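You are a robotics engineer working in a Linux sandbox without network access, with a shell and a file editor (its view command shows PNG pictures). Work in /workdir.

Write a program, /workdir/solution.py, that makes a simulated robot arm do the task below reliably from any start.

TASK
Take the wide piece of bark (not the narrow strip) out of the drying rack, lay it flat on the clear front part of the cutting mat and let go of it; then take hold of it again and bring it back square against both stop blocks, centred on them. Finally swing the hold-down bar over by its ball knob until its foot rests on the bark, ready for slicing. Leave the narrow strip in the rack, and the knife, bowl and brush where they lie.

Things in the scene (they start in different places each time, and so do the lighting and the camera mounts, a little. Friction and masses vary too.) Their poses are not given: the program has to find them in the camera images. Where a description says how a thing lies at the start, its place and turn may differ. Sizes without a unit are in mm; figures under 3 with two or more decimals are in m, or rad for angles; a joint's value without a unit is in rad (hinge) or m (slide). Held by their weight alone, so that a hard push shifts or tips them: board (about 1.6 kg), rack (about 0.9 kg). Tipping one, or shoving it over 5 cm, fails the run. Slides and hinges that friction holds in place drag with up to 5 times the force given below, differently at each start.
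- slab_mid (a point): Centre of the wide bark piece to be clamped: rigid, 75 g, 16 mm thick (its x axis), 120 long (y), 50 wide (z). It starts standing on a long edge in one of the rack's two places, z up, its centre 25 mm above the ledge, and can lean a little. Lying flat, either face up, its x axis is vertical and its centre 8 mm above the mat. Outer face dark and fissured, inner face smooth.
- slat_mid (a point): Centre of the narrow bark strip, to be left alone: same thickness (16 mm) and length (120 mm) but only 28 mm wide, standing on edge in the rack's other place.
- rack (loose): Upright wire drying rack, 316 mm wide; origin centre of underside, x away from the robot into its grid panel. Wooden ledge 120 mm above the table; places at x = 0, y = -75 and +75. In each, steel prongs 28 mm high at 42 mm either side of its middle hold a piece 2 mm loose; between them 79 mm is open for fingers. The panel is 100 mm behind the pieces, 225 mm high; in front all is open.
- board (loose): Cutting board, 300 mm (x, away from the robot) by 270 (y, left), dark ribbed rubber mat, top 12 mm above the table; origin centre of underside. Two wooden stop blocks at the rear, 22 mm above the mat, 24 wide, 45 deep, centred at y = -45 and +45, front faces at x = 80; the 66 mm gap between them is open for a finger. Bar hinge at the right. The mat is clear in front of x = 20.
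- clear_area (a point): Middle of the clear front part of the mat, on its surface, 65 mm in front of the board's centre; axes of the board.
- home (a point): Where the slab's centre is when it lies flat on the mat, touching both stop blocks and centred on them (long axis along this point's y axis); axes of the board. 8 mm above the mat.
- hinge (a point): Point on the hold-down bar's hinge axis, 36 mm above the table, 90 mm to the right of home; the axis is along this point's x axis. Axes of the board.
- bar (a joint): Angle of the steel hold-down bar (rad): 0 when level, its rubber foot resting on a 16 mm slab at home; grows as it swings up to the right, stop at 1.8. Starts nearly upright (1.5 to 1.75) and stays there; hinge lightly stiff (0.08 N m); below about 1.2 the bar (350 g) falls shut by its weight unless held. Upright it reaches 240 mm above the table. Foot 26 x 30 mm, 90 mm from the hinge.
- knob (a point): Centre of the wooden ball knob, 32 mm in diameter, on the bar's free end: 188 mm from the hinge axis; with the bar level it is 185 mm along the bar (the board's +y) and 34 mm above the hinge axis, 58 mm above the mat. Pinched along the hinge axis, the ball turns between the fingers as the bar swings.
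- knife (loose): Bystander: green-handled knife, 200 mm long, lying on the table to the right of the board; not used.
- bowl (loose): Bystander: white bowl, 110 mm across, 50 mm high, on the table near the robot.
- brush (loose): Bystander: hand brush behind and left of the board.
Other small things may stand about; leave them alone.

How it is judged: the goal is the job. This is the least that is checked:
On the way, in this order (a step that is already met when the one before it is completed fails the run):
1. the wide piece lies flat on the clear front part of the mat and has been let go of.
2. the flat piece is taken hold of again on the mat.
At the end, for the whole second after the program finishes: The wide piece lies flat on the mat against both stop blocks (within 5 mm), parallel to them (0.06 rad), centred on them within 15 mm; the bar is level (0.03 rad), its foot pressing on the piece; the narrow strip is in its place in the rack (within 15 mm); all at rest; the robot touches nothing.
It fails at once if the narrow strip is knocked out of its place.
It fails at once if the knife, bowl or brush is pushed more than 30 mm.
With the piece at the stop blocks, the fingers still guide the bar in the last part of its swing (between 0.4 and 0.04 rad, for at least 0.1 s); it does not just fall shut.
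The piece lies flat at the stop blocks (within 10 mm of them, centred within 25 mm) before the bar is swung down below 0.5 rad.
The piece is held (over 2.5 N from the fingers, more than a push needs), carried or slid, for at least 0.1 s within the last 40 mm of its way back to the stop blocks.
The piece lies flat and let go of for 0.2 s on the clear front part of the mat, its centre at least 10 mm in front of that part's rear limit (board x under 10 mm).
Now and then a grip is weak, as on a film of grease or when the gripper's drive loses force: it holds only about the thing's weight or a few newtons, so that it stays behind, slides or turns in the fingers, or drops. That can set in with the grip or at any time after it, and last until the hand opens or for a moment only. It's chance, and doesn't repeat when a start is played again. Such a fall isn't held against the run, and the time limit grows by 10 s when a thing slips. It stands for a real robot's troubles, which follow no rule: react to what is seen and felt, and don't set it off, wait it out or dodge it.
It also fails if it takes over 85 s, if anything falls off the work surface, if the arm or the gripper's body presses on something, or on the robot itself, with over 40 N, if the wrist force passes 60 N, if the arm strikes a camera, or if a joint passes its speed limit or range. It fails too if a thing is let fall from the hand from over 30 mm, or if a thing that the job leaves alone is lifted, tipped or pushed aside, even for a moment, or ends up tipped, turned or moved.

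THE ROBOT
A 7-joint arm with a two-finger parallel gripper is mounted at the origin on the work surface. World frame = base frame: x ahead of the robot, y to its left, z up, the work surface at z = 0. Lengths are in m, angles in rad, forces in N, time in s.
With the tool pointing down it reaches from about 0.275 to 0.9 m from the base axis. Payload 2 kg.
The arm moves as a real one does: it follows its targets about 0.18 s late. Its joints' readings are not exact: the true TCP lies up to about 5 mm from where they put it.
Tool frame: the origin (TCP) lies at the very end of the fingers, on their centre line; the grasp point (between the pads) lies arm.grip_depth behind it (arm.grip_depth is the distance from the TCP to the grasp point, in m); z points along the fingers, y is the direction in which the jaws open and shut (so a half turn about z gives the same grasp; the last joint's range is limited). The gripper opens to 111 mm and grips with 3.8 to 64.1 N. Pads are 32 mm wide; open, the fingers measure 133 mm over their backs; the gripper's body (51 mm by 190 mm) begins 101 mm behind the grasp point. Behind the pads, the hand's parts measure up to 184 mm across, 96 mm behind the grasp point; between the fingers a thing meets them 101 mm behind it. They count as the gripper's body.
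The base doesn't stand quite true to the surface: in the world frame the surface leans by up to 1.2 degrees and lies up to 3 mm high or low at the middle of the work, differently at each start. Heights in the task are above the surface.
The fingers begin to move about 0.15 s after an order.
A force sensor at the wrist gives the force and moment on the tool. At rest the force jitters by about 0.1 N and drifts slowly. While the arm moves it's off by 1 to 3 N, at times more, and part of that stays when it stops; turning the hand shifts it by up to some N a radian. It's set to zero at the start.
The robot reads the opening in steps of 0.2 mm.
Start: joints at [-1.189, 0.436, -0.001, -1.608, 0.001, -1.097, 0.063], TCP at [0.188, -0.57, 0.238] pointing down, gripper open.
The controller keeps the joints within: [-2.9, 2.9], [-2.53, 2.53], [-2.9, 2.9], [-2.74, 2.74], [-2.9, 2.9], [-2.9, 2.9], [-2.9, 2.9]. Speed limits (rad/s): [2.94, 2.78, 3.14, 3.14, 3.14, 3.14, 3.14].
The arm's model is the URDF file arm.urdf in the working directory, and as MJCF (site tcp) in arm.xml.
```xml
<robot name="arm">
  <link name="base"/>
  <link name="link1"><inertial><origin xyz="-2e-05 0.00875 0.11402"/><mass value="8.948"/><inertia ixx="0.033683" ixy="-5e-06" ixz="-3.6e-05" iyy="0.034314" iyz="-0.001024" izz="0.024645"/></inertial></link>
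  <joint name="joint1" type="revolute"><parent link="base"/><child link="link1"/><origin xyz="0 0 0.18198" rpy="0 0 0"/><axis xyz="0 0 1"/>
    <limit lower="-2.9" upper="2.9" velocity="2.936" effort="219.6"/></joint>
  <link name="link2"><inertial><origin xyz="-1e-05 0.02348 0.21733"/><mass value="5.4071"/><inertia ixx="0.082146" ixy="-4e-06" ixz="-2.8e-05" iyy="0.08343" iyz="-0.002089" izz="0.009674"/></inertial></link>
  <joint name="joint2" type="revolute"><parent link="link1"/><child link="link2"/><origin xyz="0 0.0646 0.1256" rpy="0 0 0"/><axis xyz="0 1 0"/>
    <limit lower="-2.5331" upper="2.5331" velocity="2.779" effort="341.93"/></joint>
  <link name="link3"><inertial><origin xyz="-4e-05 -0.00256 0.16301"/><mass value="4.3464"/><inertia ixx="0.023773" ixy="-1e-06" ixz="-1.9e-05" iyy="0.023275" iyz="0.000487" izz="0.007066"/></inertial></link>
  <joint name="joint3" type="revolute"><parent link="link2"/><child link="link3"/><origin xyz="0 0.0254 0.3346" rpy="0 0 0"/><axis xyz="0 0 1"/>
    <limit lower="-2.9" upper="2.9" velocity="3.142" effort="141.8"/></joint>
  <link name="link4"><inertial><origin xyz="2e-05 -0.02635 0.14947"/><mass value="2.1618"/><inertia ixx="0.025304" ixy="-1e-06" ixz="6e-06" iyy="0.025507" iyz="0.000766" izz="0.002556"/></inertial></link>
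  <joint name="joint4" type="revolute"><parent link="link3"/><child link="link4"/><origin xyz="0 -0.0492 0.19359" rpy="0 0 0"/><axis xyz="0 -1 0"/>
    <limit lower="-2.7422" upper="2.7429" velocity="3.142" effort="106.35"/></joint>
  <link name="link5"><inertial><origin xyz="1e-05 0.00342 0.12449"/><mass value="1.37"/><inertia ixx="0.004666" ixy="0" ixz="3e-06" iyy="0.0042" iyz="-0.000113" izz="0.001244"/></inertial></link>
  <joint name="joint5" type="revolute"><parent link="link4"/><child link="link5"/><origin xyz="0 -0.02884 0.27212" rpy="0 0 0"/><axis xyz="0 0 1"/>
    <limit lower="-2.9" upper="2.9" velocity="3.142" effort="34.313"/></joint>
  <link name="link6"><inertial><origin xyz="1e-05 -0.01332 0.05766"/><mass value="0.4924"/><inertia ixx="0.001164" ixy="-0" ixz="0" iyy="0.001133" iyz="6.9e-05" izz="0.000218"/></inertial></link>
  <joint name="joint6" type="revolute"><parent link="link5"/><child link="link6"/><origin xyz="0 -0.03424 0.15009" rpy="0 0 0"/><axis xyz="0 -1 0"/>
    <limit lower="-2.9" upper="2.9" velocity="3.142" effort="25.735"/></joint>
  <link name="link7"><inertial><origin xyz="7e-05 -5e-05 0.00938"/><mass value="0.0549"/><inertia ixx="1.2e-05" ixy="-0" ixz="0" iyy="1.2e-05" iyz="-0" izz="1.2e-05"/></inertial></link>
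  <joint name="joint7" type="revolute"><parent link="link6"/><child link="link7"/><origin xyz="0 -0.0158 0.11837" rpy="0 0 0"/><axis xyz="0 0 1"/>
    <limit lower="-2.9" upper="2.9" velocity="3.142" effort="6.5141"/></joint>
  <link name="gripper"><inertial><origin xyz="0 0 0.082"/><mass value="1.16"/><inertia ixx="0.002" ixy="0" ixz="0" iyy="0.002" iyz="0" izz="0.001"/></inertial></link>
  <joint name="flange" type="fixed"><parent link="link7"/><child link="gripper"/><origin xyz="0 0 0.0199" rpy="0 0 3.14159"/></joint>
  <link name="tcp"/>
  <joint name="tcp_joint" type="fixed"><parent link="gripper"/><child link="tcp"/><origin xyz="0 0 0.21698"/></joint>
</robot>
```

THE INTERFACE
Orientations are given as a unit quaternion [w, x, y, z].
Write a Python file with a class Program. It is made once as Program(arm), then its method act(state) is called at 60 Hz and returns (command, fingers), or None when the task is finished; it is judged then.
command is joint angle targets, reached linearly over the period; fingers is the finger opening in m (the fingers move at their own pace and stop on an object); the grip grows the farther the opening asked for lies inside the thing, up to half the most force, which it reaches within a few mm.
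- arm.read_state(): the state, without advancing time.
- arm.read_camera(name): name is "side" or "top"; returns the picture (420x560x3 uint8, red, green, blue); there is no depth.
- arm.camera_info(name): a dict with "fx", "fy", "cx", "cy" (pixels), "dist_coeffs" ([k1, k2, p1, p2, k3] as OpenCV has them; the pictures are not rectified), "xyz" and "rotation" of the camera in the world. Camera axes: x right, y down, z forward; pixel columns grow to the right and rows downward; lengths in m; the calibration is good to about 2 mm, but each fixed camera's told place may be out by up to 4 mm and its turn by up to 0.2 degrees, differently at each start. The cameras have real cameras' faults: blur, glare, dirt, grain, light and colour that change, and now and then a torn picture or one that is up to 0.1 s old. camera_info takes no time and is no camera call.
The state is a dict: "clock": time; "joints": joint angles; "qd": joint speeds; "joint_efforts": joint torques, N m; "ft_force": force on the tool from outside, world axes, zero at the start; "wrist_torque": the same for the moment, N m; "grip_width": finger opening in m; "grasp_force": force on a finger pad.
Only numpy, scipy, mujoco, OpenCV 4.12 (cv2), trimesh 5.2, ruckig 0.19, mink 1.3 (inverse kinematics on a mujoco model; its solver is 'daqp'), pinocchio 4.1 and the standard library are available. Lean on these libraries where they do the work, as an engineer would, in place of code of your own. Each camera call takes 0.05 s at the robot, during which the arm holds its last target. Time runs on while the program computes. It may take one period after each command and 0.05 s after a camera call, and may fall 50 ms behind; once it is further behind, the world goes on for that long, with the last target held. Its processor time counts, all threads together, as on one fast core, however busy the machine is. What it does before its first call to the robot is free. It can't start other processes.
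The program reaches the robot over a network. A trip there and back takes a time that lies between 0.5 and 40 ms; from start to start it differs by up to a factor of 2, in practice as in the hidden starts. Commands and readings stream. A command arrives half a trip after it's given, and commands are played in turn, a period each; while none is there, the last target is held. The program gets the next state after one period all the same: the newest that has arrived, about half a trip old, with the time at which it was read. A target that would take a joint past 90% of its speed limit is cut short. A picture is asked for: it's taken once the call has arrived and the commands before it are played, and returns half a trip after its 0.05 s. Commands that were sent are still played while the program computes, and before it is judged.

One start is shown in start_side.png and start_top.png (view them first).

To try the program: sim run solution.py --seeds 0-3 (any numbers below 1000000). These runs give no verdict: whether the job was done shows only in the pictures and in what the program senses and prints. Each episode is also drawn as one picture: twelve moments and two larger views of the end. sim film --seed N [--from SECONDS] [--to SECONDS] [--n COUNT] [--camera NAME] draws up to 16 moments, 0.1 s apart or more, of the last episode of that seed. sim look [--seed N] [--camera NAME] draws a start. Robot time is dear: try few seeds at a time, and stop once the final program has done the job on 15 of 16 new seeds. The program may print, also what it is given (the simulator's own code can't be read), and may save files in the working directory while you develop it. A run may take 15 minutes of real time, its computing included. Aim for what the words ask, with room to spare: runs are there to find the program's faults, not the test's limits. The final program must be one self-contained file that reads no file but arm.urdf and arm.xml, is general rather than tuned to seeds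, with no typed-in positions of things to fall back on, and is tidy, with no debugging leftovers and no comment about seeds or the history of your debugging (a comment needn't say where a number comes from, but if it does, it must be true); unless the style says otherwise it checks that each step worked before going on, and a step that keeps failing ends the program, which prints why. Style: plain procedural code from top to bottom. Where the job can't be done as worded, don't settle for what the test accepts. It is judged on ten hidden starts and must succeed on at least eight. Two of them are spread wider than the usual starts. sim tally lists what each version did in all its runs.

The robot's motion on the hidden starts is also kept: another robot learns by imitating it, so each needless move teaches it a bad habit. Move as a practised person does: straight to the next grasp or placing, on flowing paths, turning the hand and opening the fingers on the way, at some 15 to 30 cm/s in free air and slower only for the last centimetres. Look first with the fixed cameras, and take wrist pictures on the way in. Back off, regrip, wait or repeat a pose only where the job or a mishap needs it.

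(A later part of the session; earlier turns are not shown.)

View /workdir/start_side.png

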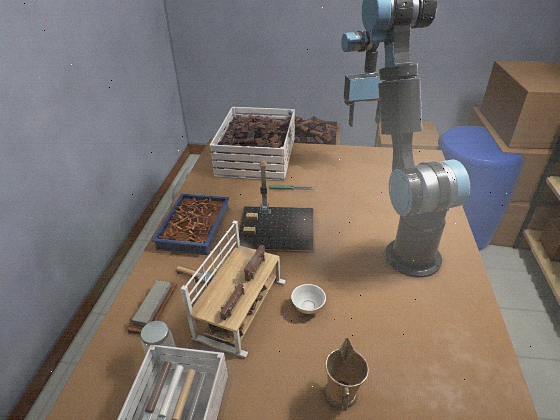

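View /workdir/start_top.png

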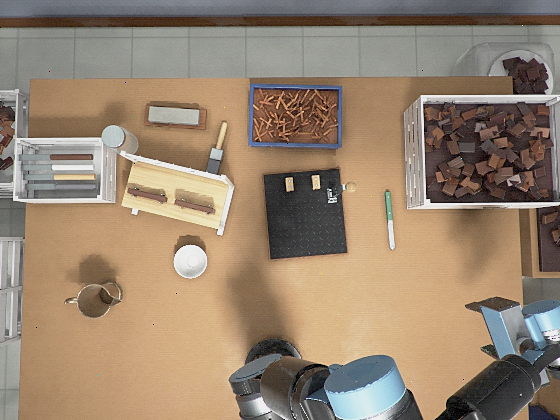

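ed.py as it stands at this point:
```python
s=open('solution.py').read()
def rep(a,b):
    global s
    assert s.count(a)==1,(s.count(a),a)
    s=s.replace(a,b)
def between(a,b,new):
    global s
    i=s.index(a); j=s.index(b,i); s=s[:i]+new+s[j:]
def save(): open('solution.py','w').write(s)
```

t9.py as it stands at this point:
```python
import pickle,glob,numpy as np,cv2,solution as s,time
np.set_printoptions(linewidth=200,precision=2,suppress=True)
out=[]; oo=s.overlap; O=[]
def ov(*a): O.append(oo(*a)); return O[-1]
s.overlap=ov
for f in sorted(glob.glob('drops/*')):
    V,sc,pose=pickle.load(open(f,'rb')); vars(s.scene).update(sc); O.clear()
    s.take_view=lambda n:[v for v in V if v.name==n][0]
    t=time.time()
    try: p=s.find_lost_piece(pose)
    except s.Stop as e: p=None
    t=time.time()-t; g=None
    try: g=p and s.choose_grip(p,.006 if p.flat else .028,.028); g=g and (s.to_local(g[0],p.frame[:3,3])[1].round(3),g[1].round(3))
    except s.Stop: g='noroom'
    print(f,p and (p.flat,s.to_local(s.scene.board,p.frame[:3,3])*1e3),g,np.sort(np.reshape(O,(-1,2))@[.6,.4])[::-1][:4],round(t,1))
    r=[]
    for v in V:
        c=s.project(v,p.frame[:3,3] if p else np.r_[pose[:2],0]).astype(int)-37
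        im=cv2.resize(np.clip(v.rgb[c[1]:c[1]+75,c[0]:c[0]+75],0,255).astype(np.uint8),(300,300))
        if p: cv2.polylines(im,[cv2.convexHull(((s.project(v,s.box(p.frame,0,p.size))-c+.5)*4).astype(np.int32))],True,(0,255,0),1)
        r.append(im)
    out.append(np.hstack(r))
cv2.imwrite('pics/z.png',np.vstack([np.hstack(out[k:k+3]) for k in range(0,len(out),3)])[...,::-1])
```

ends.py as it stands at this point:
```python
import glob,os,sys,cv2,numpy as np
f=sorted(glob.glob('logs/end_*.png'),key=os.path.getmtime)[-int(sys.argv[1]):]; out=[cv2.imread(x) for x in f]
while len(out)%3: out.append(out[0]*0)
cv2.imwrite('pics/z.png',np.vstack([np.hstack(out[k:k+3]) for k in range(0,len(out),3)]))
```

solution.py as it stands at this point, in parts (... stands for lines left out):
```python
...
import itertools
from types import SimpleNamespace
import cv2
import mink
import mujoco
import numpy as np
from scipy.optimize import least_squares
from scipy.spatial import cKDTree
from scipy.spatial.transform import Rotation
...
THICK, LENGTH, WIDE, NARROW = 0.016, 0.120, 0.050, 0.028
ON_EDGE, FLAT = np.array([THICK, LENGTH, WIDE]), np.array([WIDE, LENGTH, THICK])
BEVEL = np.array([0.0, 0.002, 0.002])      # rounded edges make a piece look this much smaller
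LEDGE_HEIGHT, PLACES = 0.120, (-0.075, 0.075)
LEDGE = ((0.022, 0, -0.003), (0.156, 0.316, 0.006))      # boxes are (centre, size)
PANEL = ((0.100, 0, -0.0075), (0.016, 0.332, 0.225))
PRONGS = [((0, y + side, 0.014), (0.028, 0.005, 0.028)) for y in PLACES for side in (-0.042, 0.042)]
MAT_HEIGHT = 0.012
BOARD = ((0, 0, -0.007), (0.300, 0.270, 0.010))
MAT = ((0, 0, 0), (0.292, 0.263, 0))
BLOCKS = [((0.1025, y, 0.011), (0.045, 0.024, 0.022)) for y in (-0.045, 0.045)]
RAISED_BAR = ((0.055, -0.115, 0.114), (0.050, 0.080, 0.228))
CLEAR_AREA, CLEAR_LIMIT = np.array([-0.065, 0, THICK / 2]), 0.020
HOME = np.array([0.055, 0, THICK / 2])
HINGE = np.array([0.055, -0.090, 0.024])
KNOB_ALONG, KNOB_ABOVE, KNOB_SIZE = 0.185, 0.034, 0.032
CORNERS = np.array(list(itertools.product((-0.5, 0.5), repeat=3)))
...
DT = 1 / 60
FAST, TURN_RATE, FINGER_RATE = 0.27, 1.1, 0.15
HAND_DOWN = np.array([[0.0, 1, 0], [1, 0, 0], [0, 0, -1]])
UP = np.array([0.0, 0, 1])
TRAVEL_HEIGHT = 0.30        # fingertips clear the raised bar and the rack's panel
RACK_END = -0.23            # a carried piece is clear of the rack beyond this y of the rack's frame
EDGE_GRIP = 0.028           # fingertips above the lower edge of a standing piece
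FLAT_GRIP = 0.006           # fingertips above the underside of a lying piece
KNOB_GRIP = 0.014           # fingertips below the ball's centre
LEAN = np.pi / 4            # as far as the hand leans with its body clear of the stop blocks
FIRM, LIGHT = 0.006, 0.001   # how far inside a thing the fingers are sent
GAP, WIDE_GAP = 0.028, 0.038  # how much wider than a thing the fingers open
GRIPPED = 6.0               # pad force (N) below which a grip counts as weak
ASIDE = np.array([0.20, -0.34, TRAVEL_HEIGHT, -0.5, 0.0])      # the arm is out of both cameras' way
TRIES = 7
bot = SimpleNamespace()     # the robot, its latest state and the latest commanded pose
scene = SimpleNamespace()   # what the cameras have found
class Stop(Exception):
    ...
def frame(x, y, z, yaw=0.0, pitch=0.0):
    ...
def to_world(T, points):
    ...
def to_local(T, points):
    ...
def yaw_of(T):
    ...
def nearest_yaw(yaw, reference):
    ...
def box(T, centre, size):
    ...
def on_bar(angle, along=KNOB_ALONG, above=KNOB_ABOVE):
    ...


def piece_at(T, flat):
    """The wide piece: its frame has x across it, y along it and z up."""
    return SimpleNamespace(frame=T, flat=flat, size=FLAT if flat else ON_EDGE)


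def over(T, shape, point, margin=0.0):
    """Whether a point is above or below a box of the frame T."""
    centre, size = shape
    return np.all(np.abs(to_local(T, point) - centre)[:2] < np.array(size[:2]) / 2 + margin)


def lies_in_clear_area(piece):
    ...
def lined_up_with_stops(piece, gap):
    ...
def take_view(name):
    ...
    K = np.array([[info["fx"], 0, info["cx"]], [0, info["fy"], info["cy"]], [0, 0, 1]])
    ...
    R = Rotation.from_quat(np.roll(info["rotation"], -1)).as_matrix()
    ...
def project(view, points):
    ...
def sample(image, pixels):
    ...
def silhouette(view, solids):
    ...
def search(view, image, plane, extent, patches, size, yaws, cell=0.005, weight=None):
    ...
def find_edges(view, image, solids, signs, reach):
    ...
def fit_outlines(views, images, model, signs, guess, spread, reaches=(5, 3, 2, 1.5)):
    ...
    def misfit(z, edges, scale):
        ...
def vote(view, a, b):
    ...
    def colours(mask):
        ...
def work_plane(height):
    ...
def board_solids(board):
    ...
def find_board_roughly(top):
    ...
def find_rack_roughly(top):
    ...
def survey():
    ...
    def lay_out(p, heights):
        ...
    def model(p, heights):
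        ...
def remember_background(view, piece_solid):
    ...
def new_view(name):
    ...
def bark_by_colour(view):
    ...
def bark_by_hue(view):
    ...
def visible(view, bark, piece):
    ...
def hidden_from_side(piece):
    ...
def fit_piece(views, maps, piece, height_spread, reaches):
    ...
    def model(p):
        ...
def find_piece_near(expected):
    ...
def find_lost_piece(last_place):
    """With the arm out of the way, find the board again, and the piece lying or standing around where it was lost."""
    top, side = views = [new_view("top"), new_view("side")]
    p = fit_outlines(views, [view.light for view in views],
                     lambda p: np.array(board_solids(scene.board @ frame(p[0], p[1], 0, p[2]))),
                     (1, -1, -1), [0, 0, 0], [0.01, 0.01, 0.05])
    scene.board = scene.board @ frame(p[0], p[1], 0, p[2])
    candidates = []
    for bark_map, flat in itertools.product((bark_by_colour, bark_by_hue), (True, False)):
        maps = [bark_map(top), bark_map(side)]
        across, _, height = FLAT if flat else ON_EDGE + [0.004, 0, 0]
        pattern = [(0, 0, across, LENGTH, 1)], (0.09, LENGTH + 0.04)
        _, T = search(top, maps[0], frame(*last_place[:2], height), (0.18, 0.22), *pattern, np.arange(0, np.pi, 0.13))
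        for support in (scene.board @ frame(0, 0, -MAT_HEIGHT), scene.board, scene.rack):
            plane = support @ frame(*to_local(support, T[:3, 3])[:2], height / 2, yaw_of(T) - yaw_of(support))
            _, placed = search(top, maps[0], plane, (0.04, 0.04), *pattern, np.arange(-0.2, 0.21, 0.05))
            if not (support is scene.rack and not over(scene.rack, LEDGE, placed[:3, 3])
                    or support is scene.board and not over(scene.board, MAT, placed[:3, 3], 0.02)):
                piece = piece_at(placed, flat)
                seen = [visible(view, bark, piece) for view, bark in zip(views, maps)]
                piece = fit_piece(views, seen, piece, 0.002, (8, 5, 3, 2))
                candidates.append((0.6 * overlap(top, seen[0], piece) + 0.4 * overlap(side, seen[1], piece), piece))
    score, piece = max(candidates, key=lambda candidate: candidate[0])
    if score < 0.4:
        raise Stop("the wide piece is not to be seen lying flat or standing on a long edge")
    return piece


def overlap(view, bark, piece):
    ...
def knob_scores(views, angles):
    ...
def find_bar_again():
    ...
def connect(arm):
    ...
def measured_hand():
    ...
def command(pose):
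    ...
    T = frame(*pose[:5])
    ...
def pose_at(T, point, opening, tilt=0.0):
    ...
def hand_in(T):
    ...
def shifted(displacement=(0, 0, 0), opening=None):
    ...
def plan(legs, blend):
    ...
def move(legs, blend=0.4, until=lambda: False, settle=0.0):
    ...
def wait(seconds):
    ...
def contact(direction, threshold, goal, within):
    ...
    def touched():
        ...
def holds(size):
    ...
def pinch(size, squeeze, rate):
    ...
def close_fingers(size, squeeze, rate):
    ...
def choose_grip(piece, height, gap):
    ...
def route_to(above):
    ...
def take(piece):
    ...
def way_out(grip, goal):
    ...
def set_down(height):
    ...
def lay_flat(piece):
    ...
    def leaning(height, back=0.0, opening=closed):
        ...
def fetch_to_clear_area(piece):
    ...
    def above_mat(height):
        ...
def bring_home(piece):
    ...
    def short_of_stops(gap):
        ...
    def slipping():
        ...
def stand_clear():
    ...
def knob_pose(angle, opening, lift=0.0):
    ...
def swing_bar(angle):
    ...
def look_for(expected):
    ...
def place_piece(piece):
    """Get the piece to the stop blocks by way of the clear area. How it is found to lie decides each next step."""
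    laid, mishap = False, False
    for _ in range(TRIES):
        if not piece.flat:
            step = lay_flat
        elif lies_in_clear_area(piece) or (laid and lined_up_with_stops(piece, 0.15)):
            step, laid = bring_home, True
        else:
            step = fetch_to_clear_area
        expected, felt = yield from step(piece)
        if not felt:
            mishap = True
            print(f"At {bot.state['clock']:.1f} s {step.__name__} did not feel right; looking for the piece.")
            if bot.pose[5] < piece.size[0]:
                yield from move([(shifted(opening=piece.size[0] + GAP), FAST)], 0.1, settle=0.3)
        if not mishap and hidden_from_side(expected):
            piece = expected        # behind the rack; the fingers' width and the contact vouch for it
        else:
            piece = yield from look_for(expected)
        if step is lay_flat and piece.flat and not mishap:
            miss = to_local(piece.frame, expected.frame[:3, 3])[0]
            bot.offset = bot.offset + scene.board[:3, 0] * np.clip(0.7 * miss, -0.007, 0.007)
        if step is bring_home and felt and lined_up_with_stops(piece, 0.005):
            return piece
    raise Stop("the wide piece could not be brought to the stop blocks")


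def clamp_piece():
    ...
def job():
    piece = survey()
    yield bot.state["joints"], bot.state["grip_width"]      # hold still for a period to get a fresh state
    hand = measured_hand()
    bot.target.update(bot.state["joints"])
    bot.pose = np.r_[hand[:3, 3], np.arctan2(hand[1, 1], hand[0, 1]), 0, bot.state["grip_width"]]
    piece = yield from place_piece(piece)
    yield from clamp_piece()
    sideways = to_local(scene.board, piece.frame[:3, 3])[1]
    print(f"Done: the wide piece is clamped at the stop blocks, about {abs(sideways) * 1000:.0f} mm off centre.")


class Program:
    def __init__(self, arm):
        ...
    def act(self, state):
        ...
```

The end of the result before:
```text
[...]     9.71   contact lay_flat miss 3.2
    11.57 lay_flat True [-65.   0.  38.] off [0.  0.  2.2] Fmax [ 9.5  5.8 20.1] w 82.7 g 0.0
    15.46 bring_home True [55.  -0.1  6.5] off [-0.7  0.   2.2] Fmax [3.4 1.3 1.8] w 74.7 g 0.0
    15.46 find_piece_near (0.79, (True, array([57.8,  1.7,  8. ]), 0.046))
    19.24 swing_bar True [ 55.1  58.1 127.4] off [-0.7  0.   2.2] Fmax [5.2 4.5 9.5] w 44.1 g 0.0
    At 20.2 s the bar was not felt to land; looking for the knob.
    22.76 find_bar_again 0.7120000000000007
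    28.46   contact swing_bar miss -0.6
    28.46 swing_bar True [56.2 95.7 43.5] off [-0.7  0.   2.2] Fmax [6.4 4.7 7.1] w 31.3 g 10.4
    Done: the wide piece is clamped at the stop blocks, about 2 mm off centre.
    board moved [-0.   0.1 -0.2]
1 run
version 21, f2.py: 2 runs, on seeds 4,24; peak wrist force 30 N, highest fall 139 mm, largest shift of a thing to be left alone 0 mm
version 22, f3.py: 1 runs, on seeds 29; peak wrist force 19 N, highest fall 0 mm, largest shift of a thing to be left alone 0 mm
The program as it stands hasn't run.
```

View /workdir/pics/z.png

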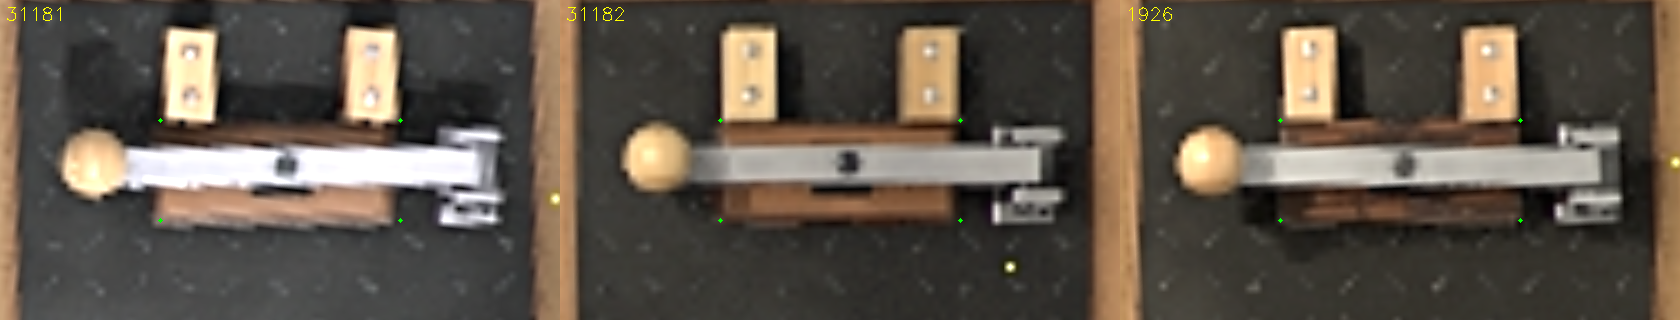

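```bash
cd /workdir; python - <<'E'
from ed import *
rep('''lined_up_with_stops(piece, 0.005):
            return piece
''','''lined_up_with_stops(piece, 0.005):
            sideways = abs(to_local(scene.board, piece.frame[:3, 3])[1]) * 1000
            seen = "hidden by the rack" if piece is expected else f"seen {sideways:.0f} mm off centre"
            print(f"The wide piece was felt to meet the stop blocks and is {seen}.")
            return
''')
rep("    piece = yield from place_piece(piece)","    yield from place_piece(piece)")
between("    sideways = to_local(scene.board, piece.frame[:3, 3])[1]\n    print(f\"Done","class Program",'''    print("Done: the bar is down on the wide piece.")


''')
rep('''            if not (support is scene.rack and not over(scene.rack, LEDGE, placed[:3, 3])
                    or support is scene.board and not over(scene.board, MAT, placed[:3, 3], 0.02)):
''','''            if shape is None or over(support, shape, placed[:3, 3], 0.02):
''')
rep("        for support in (scene.board @ frame(0, 0, -MAT_HEIGHT), scene.board, scene.rack):\n","        for support, shape in ((table, None), (scene.board, MAT), (scene.rack, LEDGE)):\n")
rep("    candidates = []\n","    table, candidates = scene.board @ frame(0, 0, -MAT_HEIGHT), []\n")
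rep("point, margin=0.0):","point, margin):")
save()
E
OMP_NUM_THREADS=1 python t9.py | cut -c1-75; sed -n 1,75p solution.py; sed -n 255,345p solution.py; sim run solution.py --seeds 200-215 | grep -v -e printed -e drawn; sim tally | tail -2; ls pics | grep _2[01].\.png
```

```text
drops/11832.pkl (True, array([-124.85,  141.13,    7.75])) (np.float64(0.0)
drops/11834.pkl (True, array([-124.25,   76.08,    8.98])) (np.float64(0.0)
drops/11835.pkl (True, array([-147.91,  274.05,   -6.2 ])) (np.float64(0.0)
drops/11836.pkl (False, array([-40.34, 333.32,  14.08])) (np.float64(0.0), 
drops/1723.pkl (False, array([ 30.44, 538.75, 133.22])) (np.float64(0.0), n
drops/1724.pkl (True, array([-256.09,  283.3 ,   -5.57])) noroom [0.94 0.61
drops/1725.pkl (False, array([-110.83,  189.97,   16.19])) (np.float64(0.0)
drops/1726.pkl (True, array([-26.77, 209.91,  -2.66])) (np.float64(0.0), np
drops/6638.pkl (True, array([-89.73, 377.73,  -4.93])) (np.float64(0.0), np
drops/6639.pkl (True, array([-106.89,  235.03,   -3.84])) (np.float64(0.0),
drops/6640.pkl (True, array([-132.62,  262.82,   -5.92])) noroom [0.93 0.68
drops/6642.pkl (True, array([-207.1 ,  478.73,   -5.26])) (np.float64(-0.03
"""Take the wide bark out of the rack, lay it flat, bring it to the stop blocks and clamp it.

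The job is a generator that yields one (joint targets, finger opening) per control period.
A hand pose is [x, y, z, yaw, tilt, opening]: the jaws open along the yaw direction, and
tilt leans the hand from the vertical towards it.
"""
import itertools
from types import SimpleNamespace

import cv2
import mink
import mujoco
import numpy as np
from scipy.optimize import least_squares
from scipy.spatial import cKDTree
from scipy.spatial.transform import Rotation

cv2.setNumThreads(1)

# Shapes (m). Board points are measured from the mat's surface, rack points from the ledge's.
THICK, LENGTH, WIDE, NARROW = 0.016, 0.120, 0.050, 0.028
ON_EDGE, FLAT = np.array([THICK, LENGTH, WIDE]), np.array([WIDE, LENGTH, THICK])
BEVEL = np.array([0.0, 0.002, 0.002])      # rounded edges make a piece look this much smaller
LEDGE_HEIGHT, PLACES = 0.120, (-0.075, 0.075)
LEDGE = ((0.022, 0, -0.003), (0.156, 0.316, 0.006))      # boxes are (centre, size)
PANEL = ((0.100, 0, -0.0075), (0.016, 0.332, 0.225))
PRONGS = [((0, y + side, 0.014), (0.028, 0.005, 0.028)) for y in PLACES for side in (-0.042, 0.042)]
MAT_HEIGHT = 0.012
BOARD = ((0, 0, -0.007), (0.300, 0.270, 0.010))
MAT = ((0, 0, 0), (0.292, 0.263, 0))
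BLOCKS = [((0.1025, y, 0.011), (0.045, 0.024, 0.022)) for y in (-0.045, 0.045)]
RAISED_BAR = ((0.055, -0.115, 0.114), (0.050, 0.080, 0.228))
CLEAR_AREA, CLEAR_LIMIT = np.array([-0.065, 0, THICK / 2]), 0.020
HOME = np.array([0.055, 0, THICK / 2])
HINGE = np.array([0.055, -0.090, 0.024])
KNOB_ALONG, KNOB_ABOVE, KNOB_SIZE = 0.185, 0.034, 0.032
CORNERS = np.array(list(itertools.product((-0.5, 0.5), repeat=3)))

# Motion.
DT = 1 / 60
FAST, TURN_RATE, FINGER_RATE = 0.27, 1.1, 0.15
HAND_DOWN = np.array([[0.0, 1, 0], [1, 0, 0], [0, 0, -1]])
UP = np.array([0.0, 0, 1])
TRAVEL_HEIGHT = 0.30        # fingertips clear the raised bar and the rack's panel
RACK_END = -0.23            # a carried piece is clear of the rack beyond this y of the rack's frame
EDGE_GRIP = 0.028           # fingertips above the lower edge of a standing piece
FLAT_GRIP = 0.006           # fingertips above the underside of a lying piece
KNOB_GRIP = 0.014           # fingertips below the ball's centre
LEAN = np.pi / 4            # as far as the hand leans with its body clear of the stop blocks
FIRM, LIGHT = 0.006, 0.001   # how far inside a thing the fingers are sent
GAP, WIDE_GAP = 0.028, 0.038  # how much wider than a thing the fingers open
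GRIPPED = 6.0               # pad force (N) below which a grip counts as weak
ASIDE = np.array([0.20, -0.34, TRAVEL_HEIGHT, -0.5, 0.0])      # the arm is out of both cameras' way
TRIES = 7

bot = SimpleNamespace()     # the robot, its latest state and the latest commanded pose
scene = SimpleNamespace()   # what the cameras have found


class Stop(Exception):
    """The job cannot go on; the message says why."""


# ---------------------------------------------------------------- geometry

def frame(x, y, z, yaw=0.0, pitch=0.0):
    c, s, cp, sp = np.cos(yaw), np.sin(yaw), np.cos(pitch), np.sin(pitch)
    return np.array([[c * cp, -s, c * sp, x], [s * cp, c, s * sp, y], [-sp, 0, cp, z], [0, 0, 0, 1]])


def to_world(T, points):
    return np.asarray(points) @ T[:3, :3].T + T[:3, 3]


def to_local(T, points):

# ---------------------------------------------------------------- finding things

def work_plane(height):
    """A level plane through the middle of the arm's reach, and the extent of that reach."""
    return frame(0.55, 0.1, height), (0.3, 0.55)


def board_solids(board):
    return [box(board, *shape) for shape in [MAT] + BLOCKS]


def find_board_roughly(top):
    patches = [(0, 0, *MAT[1][:2], -1)] + [(*centre[:2], *size[:2], 1) for centre, size in BLOCKS]
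    score, board = search(top, np.log(top.light + 20), *work_plane(MAT_HEIGHT), patches, (0.34, 0.31),
                          np.arange(-0.7, 0.71, 0.07))
    if score < 0.45:
        raise Stop("the top camera does not show the board")
    return board


def find_rack_roughly(top):
    """Two dark bars in line, with the colour of wood all around them."""
    red, green, blue = cv2.split(np.log(cv2.GaussianBlur(top.rgb, (0, 0), 0.6) + 20))
    warmth = cv2.GaussianBlur(red - blue, (0, 0), 1)
    table = np.median(warmth[silhouette(top, [box(work_plane(0)[0], 0, (0.6, 1.0, 0))]) > 0.5])
    wooden = cv2.GaussianBlur(np.clip(warmth / (0.4 * table), 0, 1), (0, 0), 10) ** 2
    patches = [(-0.01, y, THICK + 0.002, LENGTH, -1) for y in PLACES]
    score, rack = search(top, 2 * green - blue, *work_plane(LEDGE_HEIGHT + NARROW), patches, (0.11, 0.30),
                         np.arange(-1.02, 1.03, 0.06), weight=wooden)
    if score < 0.4:
        raise Stop("the top camera does not show the rack with its two pieces")
    return rack @ frame(-0.01, 0, 0)


def survey():
    """Find the surface, the board, the rack and the bar; return the wide piece."""
    views = [take_view("top"), take_view("side")]
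    board, rack = find_board_roughly(views[0]), find_rack_roughly(views[0])

    # Parameters: surface height and slopes, board, rack, each piece's shift and lean, each camera's pixel shift.
    guess = [0, 0, 0, *board[:2, 3], yaw_of(board), *rack[:2, 3], yaw_of(rack)] + [0] * 8
    spread = [0.002, 0.008, 0.008] + [0.02, 0.02, 0.1] * 2 + [0.004, 0.03] * 2 + [0.8] * 4
    middle = (board[:2, 3] + rack[:2, 3]) / 2

    def lay_out(p, heights):
        surface = frame(0, 0, p[0] - p[1:3] @ middle)
        surface[:3, :3] = Rotation.from_rotvec([p[2], -p[1], 0]).as_matrix()
        scene.board = surface @ frame(p[3], p[4], MAT_HEIGHT, p[5])
        scene.rack = surface @ frame(p[6], p[7], LEDGE_HEIGHT, p[8])
        views[0].shift, views[1].shift = p[13:15], p[15:17]
        pieces = [scene.rack @ frame(0, y + shift, 0, 0, lean) @ frame(0, 0, h / 2)
                  for y, (shift, lean), h in zip(PLACES, p[9:13].reshape(2, 2), heights)]
        return pieces, [box(T, 0, (THICK, LENGTH, h) - BEVEL) for T, h in zip(pieces, heights)]

    def model(p, heights):
        solids = lay_out(p, heights)[1]
        return np.array(board_solids(scene.board) + solids)

    orders, fits, masks = ((WIDE, NARROW), (NARROW, WIDE)), [], []
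    for heights in orders:
        fits.append(fit_outlines(views, [view.light for view in views], lambda p: model(p, heights),
                                 (1, -1, -1, 1, 1), guess, spread))
        solids = lay_out(fits[-1], heights)[1]
        masks.append([silhouette(view, solids) for view in views])
    wide = int(sum(vote(view, a, b) for view, a, b in zip(views, *masks)) < 0)
    pieces, _ = lay_out(fits[wide], orders[wide])
    scene.strip = pieces[1 - wide]
    scene.start_views = {view.name: view for view in views}
    for view in views:
        remember_background(view, box(pieces[wide], 0, ON_EDGE))
    upright = np.arange(1.35, 1.82, 0.004)
    scene.bar_angle = upright[knob_scores(views, upright).argmax()]
    return piece_at(pieces[wide], flat=False)


def remember_background(view, piece_solid):
    """Keep the view as it would be without the piece, and the colour that bark has in its light."""
    hole = cv2.dilate((silhouette(view, [piece_solid]) > 0).astype(np.uint8), np.ones((5, 5)))
    view.background = cv2.inpaint(view.rgb.astype(np.uint8), hole, 3, cv2.INPAINT_TELEA).astype(np.float32)
    mat, surround = (silhouette(view, [box(scene.board, 0, np.array(MAT[1]) * f)]) > 0.5 for f in (0.9, 1.5))
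    mat_colour = np.median(view.rgb[mat], 0)
    table_colour = np.percentile(view.rgb[surround & ~mat], 65, axis=0)
    view.bark_colour = (mat_colour + [0.41, 0.24, 0.22] * (table_colour - mat_colour)).astype(np.float32)


def new_view(name):
    """A view with the start's calibration and colour balance."""
    view, start = take_view(name), scene.start_views[name]
    view.shift = start.shift
    view.rgb *= np.median((start.rgb[::7, ::7] + 5) / (view.rgb[::7, ::7] + 5), axis=(0, 1))
seed 200: ran (22.79 s, 0.33 s of it while the program computed)
  peaks (forces smoothed over 0.04 s; joint_speed as a share of its limit): {'wrist_N': 17.69, 'joint_speed': 0.5}
    The wide piece was felt to meet the stop blocks and is seen 2 mm off centre.
    Done: the bar is down on the wide piece.
seed 201: ran (23.87 s, 0.38 s of it while the program computed)
  peaks (forces smoothed over 0.04 s; joint_speed as a share of its limit): {'wrist_N': 18.94, 'joint_speed': 0.47}
    The wide piece was felt to meet the stop blocks and is seen 1 mm off centre.
    Done: the bar is down on the wide piece.
seed 202: ran (23.59 s, 0.38 s of it while the program computed)
  peaks (forces smoothed over 0.04 s; joint_speed as a share of its limit): {'wrist_N': 15.98, 'joint_speed': 0.46}
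    The wide piece was felt to meet the stop blocks and is seen 1 mm off centre.
    Done: the bar is down on the wide piece.
seed 203: ran (23.42 s, 0.38 s of it while the program computed)
  peaks (forces smoothed over 0.04 s; joint_speed as a share of its limit): {'wrist_N': 18.49, 'joint_speed': 0.46}
    The wide piece was felt to meet the stop blocks and is seen 1 mm off centre.
    Done: the bar is down on the wide piece.
seed 204: ran (25.54 s, 0.37 s of it while the program computed)
  peaks (forces smoothed over 0.04 s; joint_speed as a share of its limit): {'wrist_N': 16.34, 'joint_speed': 0.48}
    At 13.9 s bring_home did not feel right; looking for the piece.
    The wide piece was felt to meet the stop blocks and is seen 3 mm off centre.
    Done: the bar is down on the wide piece.
seed 205: ran (24.01 s, 0.37 s of it while the program computed)
  peaks (forces smoothed over 0.04 s; joint_speed as a share of its limit): {'wrist_N': 17.69, 'joint_speed': 0.48}
    The wide piece was felt to meet the stop blocks and is seen 2 mm off centre.
    Done: the bar is down on the wide piece.
seed 206: ran (23.92 s, 0.37 s of it while the program computed)
  peaks (forces smoothed over 0.04 s; joint_speed as a share of its limit): {'wrist_N': 15.01, 'joint_speed': 0.5}
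    The wide piece was felt to meet the stop blocks and is seen 2 mm off centre.
    Done: the bar is down on the wide piece.
seed 207: ran (23.92 s, 0.35 s of it while the program computed)
  peaks (forces smoothed over 0.04 s; joint_speed as a share of its limit): {'wrist_N': 17.75, 'joint_speed': 0.46}
    The wide piece was felt to meet the stop blocks and is seen 5 mm off centre.
    Done: the bar is down on the wide piece.
seed 208: ran (24.02 s, 0.38 s of it while the program computed)
  peaks (forces smoothed over 0.04 s; joint_speed as a share of its limit): {'wrist_N': 17.79, 'joint_speed': 0.45}
    The wide piece was felt to meet the stop blocks and is seen 1 mm off centre.
    Done: the bar is down on the wide piece.
seed 209: ran (24.35 s, 0.37 s of it while the program computed)
  peaks (forces smoothed over 0.04 s; joint_speed as a share of its limit): {'wrist_N': 16.94, 'joint_speed': 0.44}
    The wide piece was felt to meet the stop blocks and is seen 0 mm off centre.
    Done: the bar is down on the wide piece.
seed 210: ran (23.65 s, 0.41 s of it while the program computed)
  peaks (forces smoothed over 0.04 s; joint_speed as a share of its limit): {'wrist_N': 16.47, 'joint_speed': 0.49}
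    The wide piece was felt to meet the stop blocks and is seen 2 mm off centre.
    Done: the bar is down on the wide piece.
seed 211: ran (24.27 s, 0.37 s of it while the program computed)
  peaks (forces smoothed over 0.04 s; joint_speed as a share of its limit): {'wrist_N': 17.01, 'joint_speed': 0.44}
    The wide piece was felt to meet the stop blocks and is seen 1 mm off centre.
    Done: the bar is down on the wide piece.
seed 212: ran (23.69 s, 0.37 s of it while the program computed)
  peaks (forces smoothed over 0.04 s; joint_speed as a share of its limit): {'wrist_N': 16.87, 'joint_speed': 0.48}
    The wide piece was felt to meet the stop blocks and is seen 0 mm off centre.
    Done: the bar is down on the wide piece.
seed 213: ran (22.43 s, 0.36 s of it while the program computed)
  peaks (forces smoothed over 0.04 s; joint_speed as a share of its limit): {'wrist_N': 16.66, 'joint_speed': 0.48}
    The wide piece was felt to meet the stop blocks and is seen 1 mm off centre.
    Done: the bar is down on the wide piece.
seed 214: ran (23.22 s, 0.43 s of it while the program computed)
  peaks (forces smoothed over 0.04 s; joint_speed as a share of its limit): {'wrist_N': 18.51, 'joint_speed': 0.43}
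    The wide piece was felt to meet the stop blocks and is seen 4 mm off centre.
    Done: the bar is down on the wide piece.
seed 215: ran (23.4 s, 0.41 s of it while the program computed)
  peaks (forces smoothed over 0.04 s; joint_speed as a share of its limit): {'wrist_N': 16.58, 'joint_speed': 0.49}
    The wide piece was felt to meet the stop blocks and is seen 3 mm off centre.
    Done: the bar is down on the wide piece.
16 run
version 22, f3.py: 1 runs, on seeds 29; peak wrist force 19 N, highest fall 0 mm, largest shift of a thing to be left alone 0 mm
version 23, solution.py as it stands: 16 runs, on seeds 200-215; peak wrist force 19 N, highest fall 1 mm, largest shift of a thing to be left alone 2 mm
film_116_200.png
film_116_201.png
film_116_202.png
film_116_203.png
film_116_204.png
film_116_205.png
film_116_206.png
film_116_207.png
film_116_208.png
film_116_209.png
film_116_210.png
film_116_211.png
film_116_212.png
film_116_213.png
film_116_214.png
film_116_215.png
```

```bash
cd /workdir; python - <<'E'
import cv2,numpy as np
o=[]
for n in range(200,216):
    im=cv2.imread(f'pics/film_116_{n}.png'); c=cv2.resize(im[815:1075,780:1000],None,fx=2,fy=2,interpolation=cv2.INTER_CUBIC)[:470]
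    cv2.putText(c,str(n),(5,20),0,.7,(0,255,255),2); o.append(c)
cv2.imwrite('pics/z.png',np.vstack([np.hstack(o[k:k+4]) for k in range(0,16,4)]))
E
sim film --seed 204 --from 8.5 --to 18 --n 12 --camera side
```

View /workdir/pics/z.png

```text
picture: /workdir/pics/part_3_204.png
```

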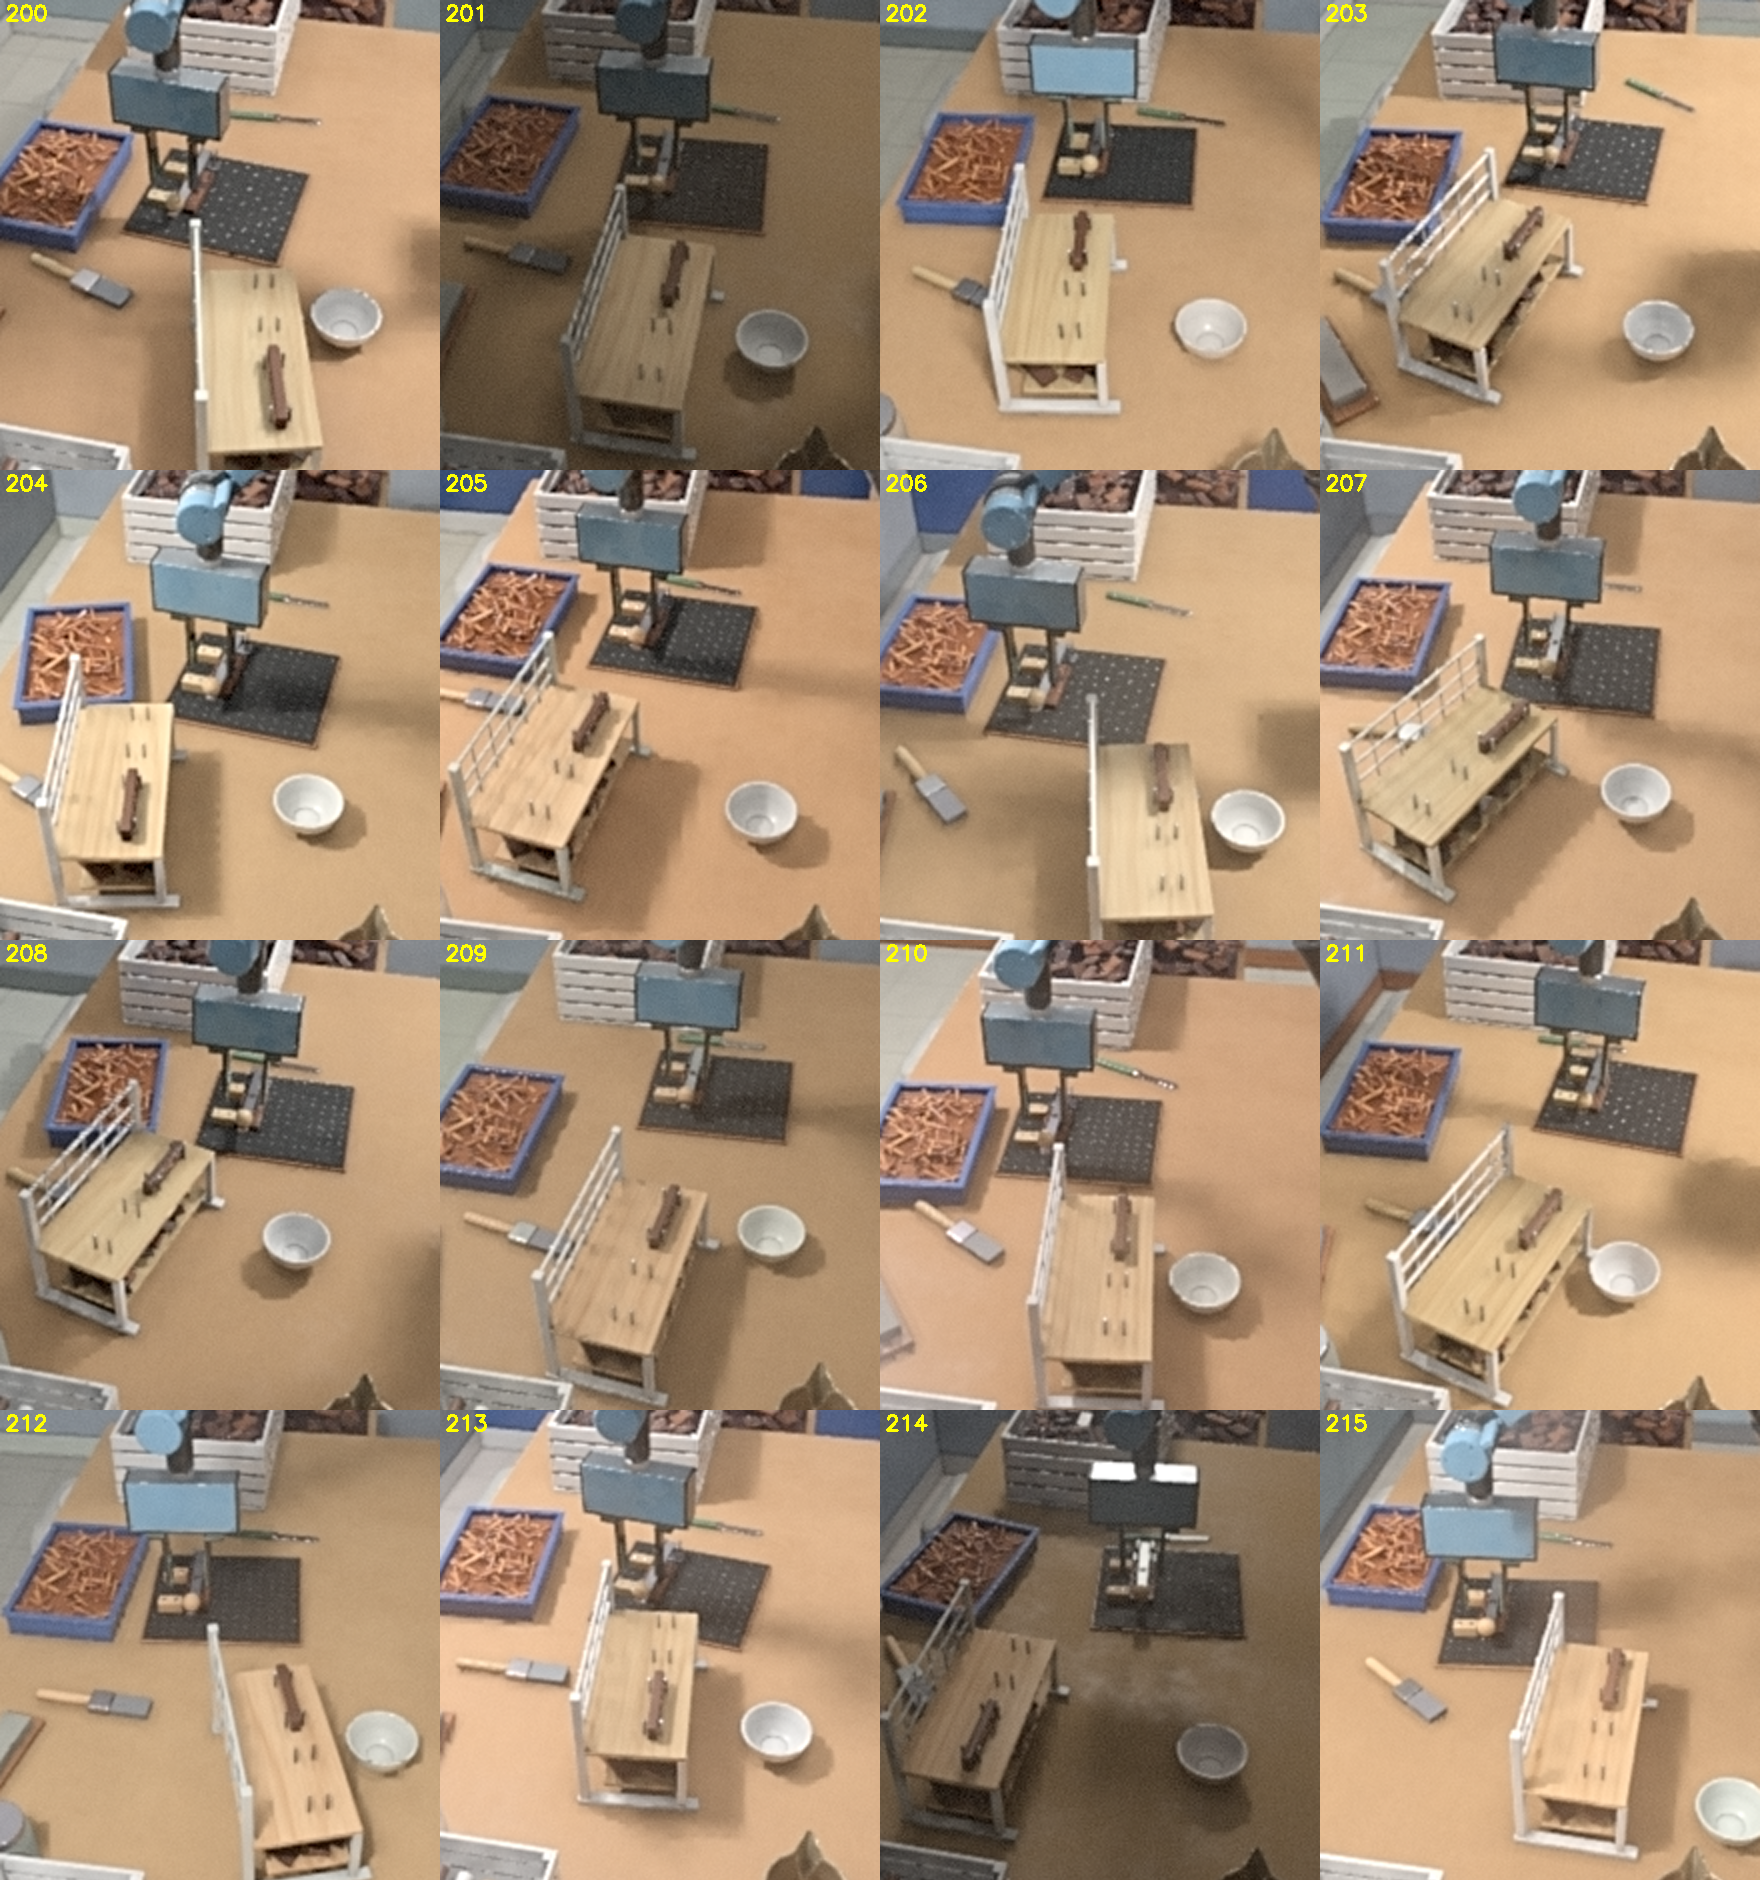

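View /workdir/pics/part_3_204.png

```bash
cd /workdir; mkdir -p dev && mv an.py ed.py ends.py exp.py exp.pkl f?.py fault.py grab.py hooks.py dev.py mot.py probe.py sn.py t*.py util.py vis.py data drops logs dev/; rm -rf __pycache__; ls; sim tally | tail -1; grep -n -i -E "seed|debug|pickle|open\(" solution.py
```

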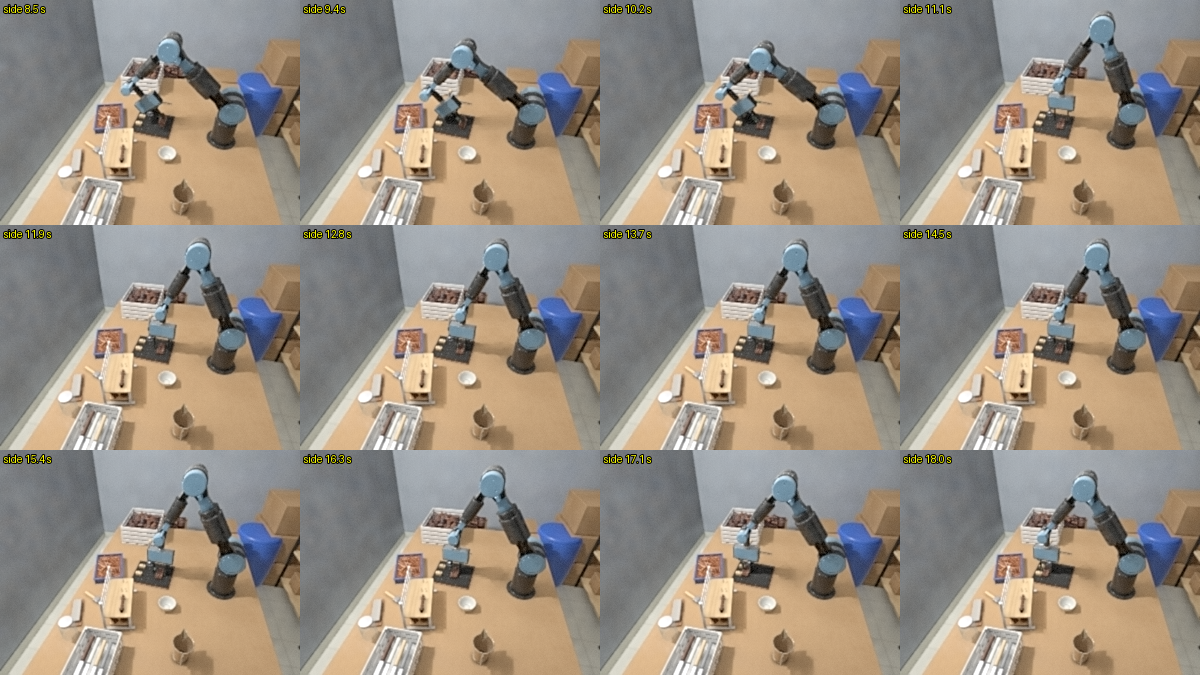

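```text
arm.urdf
arm.xml
dev
pics
solution.py
start_side.png
start_top.png
version 23, solution.py as it stands: 16 runs, on seeds 200-215; peak wrist force 19 N, highest fall 1 mm, largest shift of a thing to be left alone 2 mm
```

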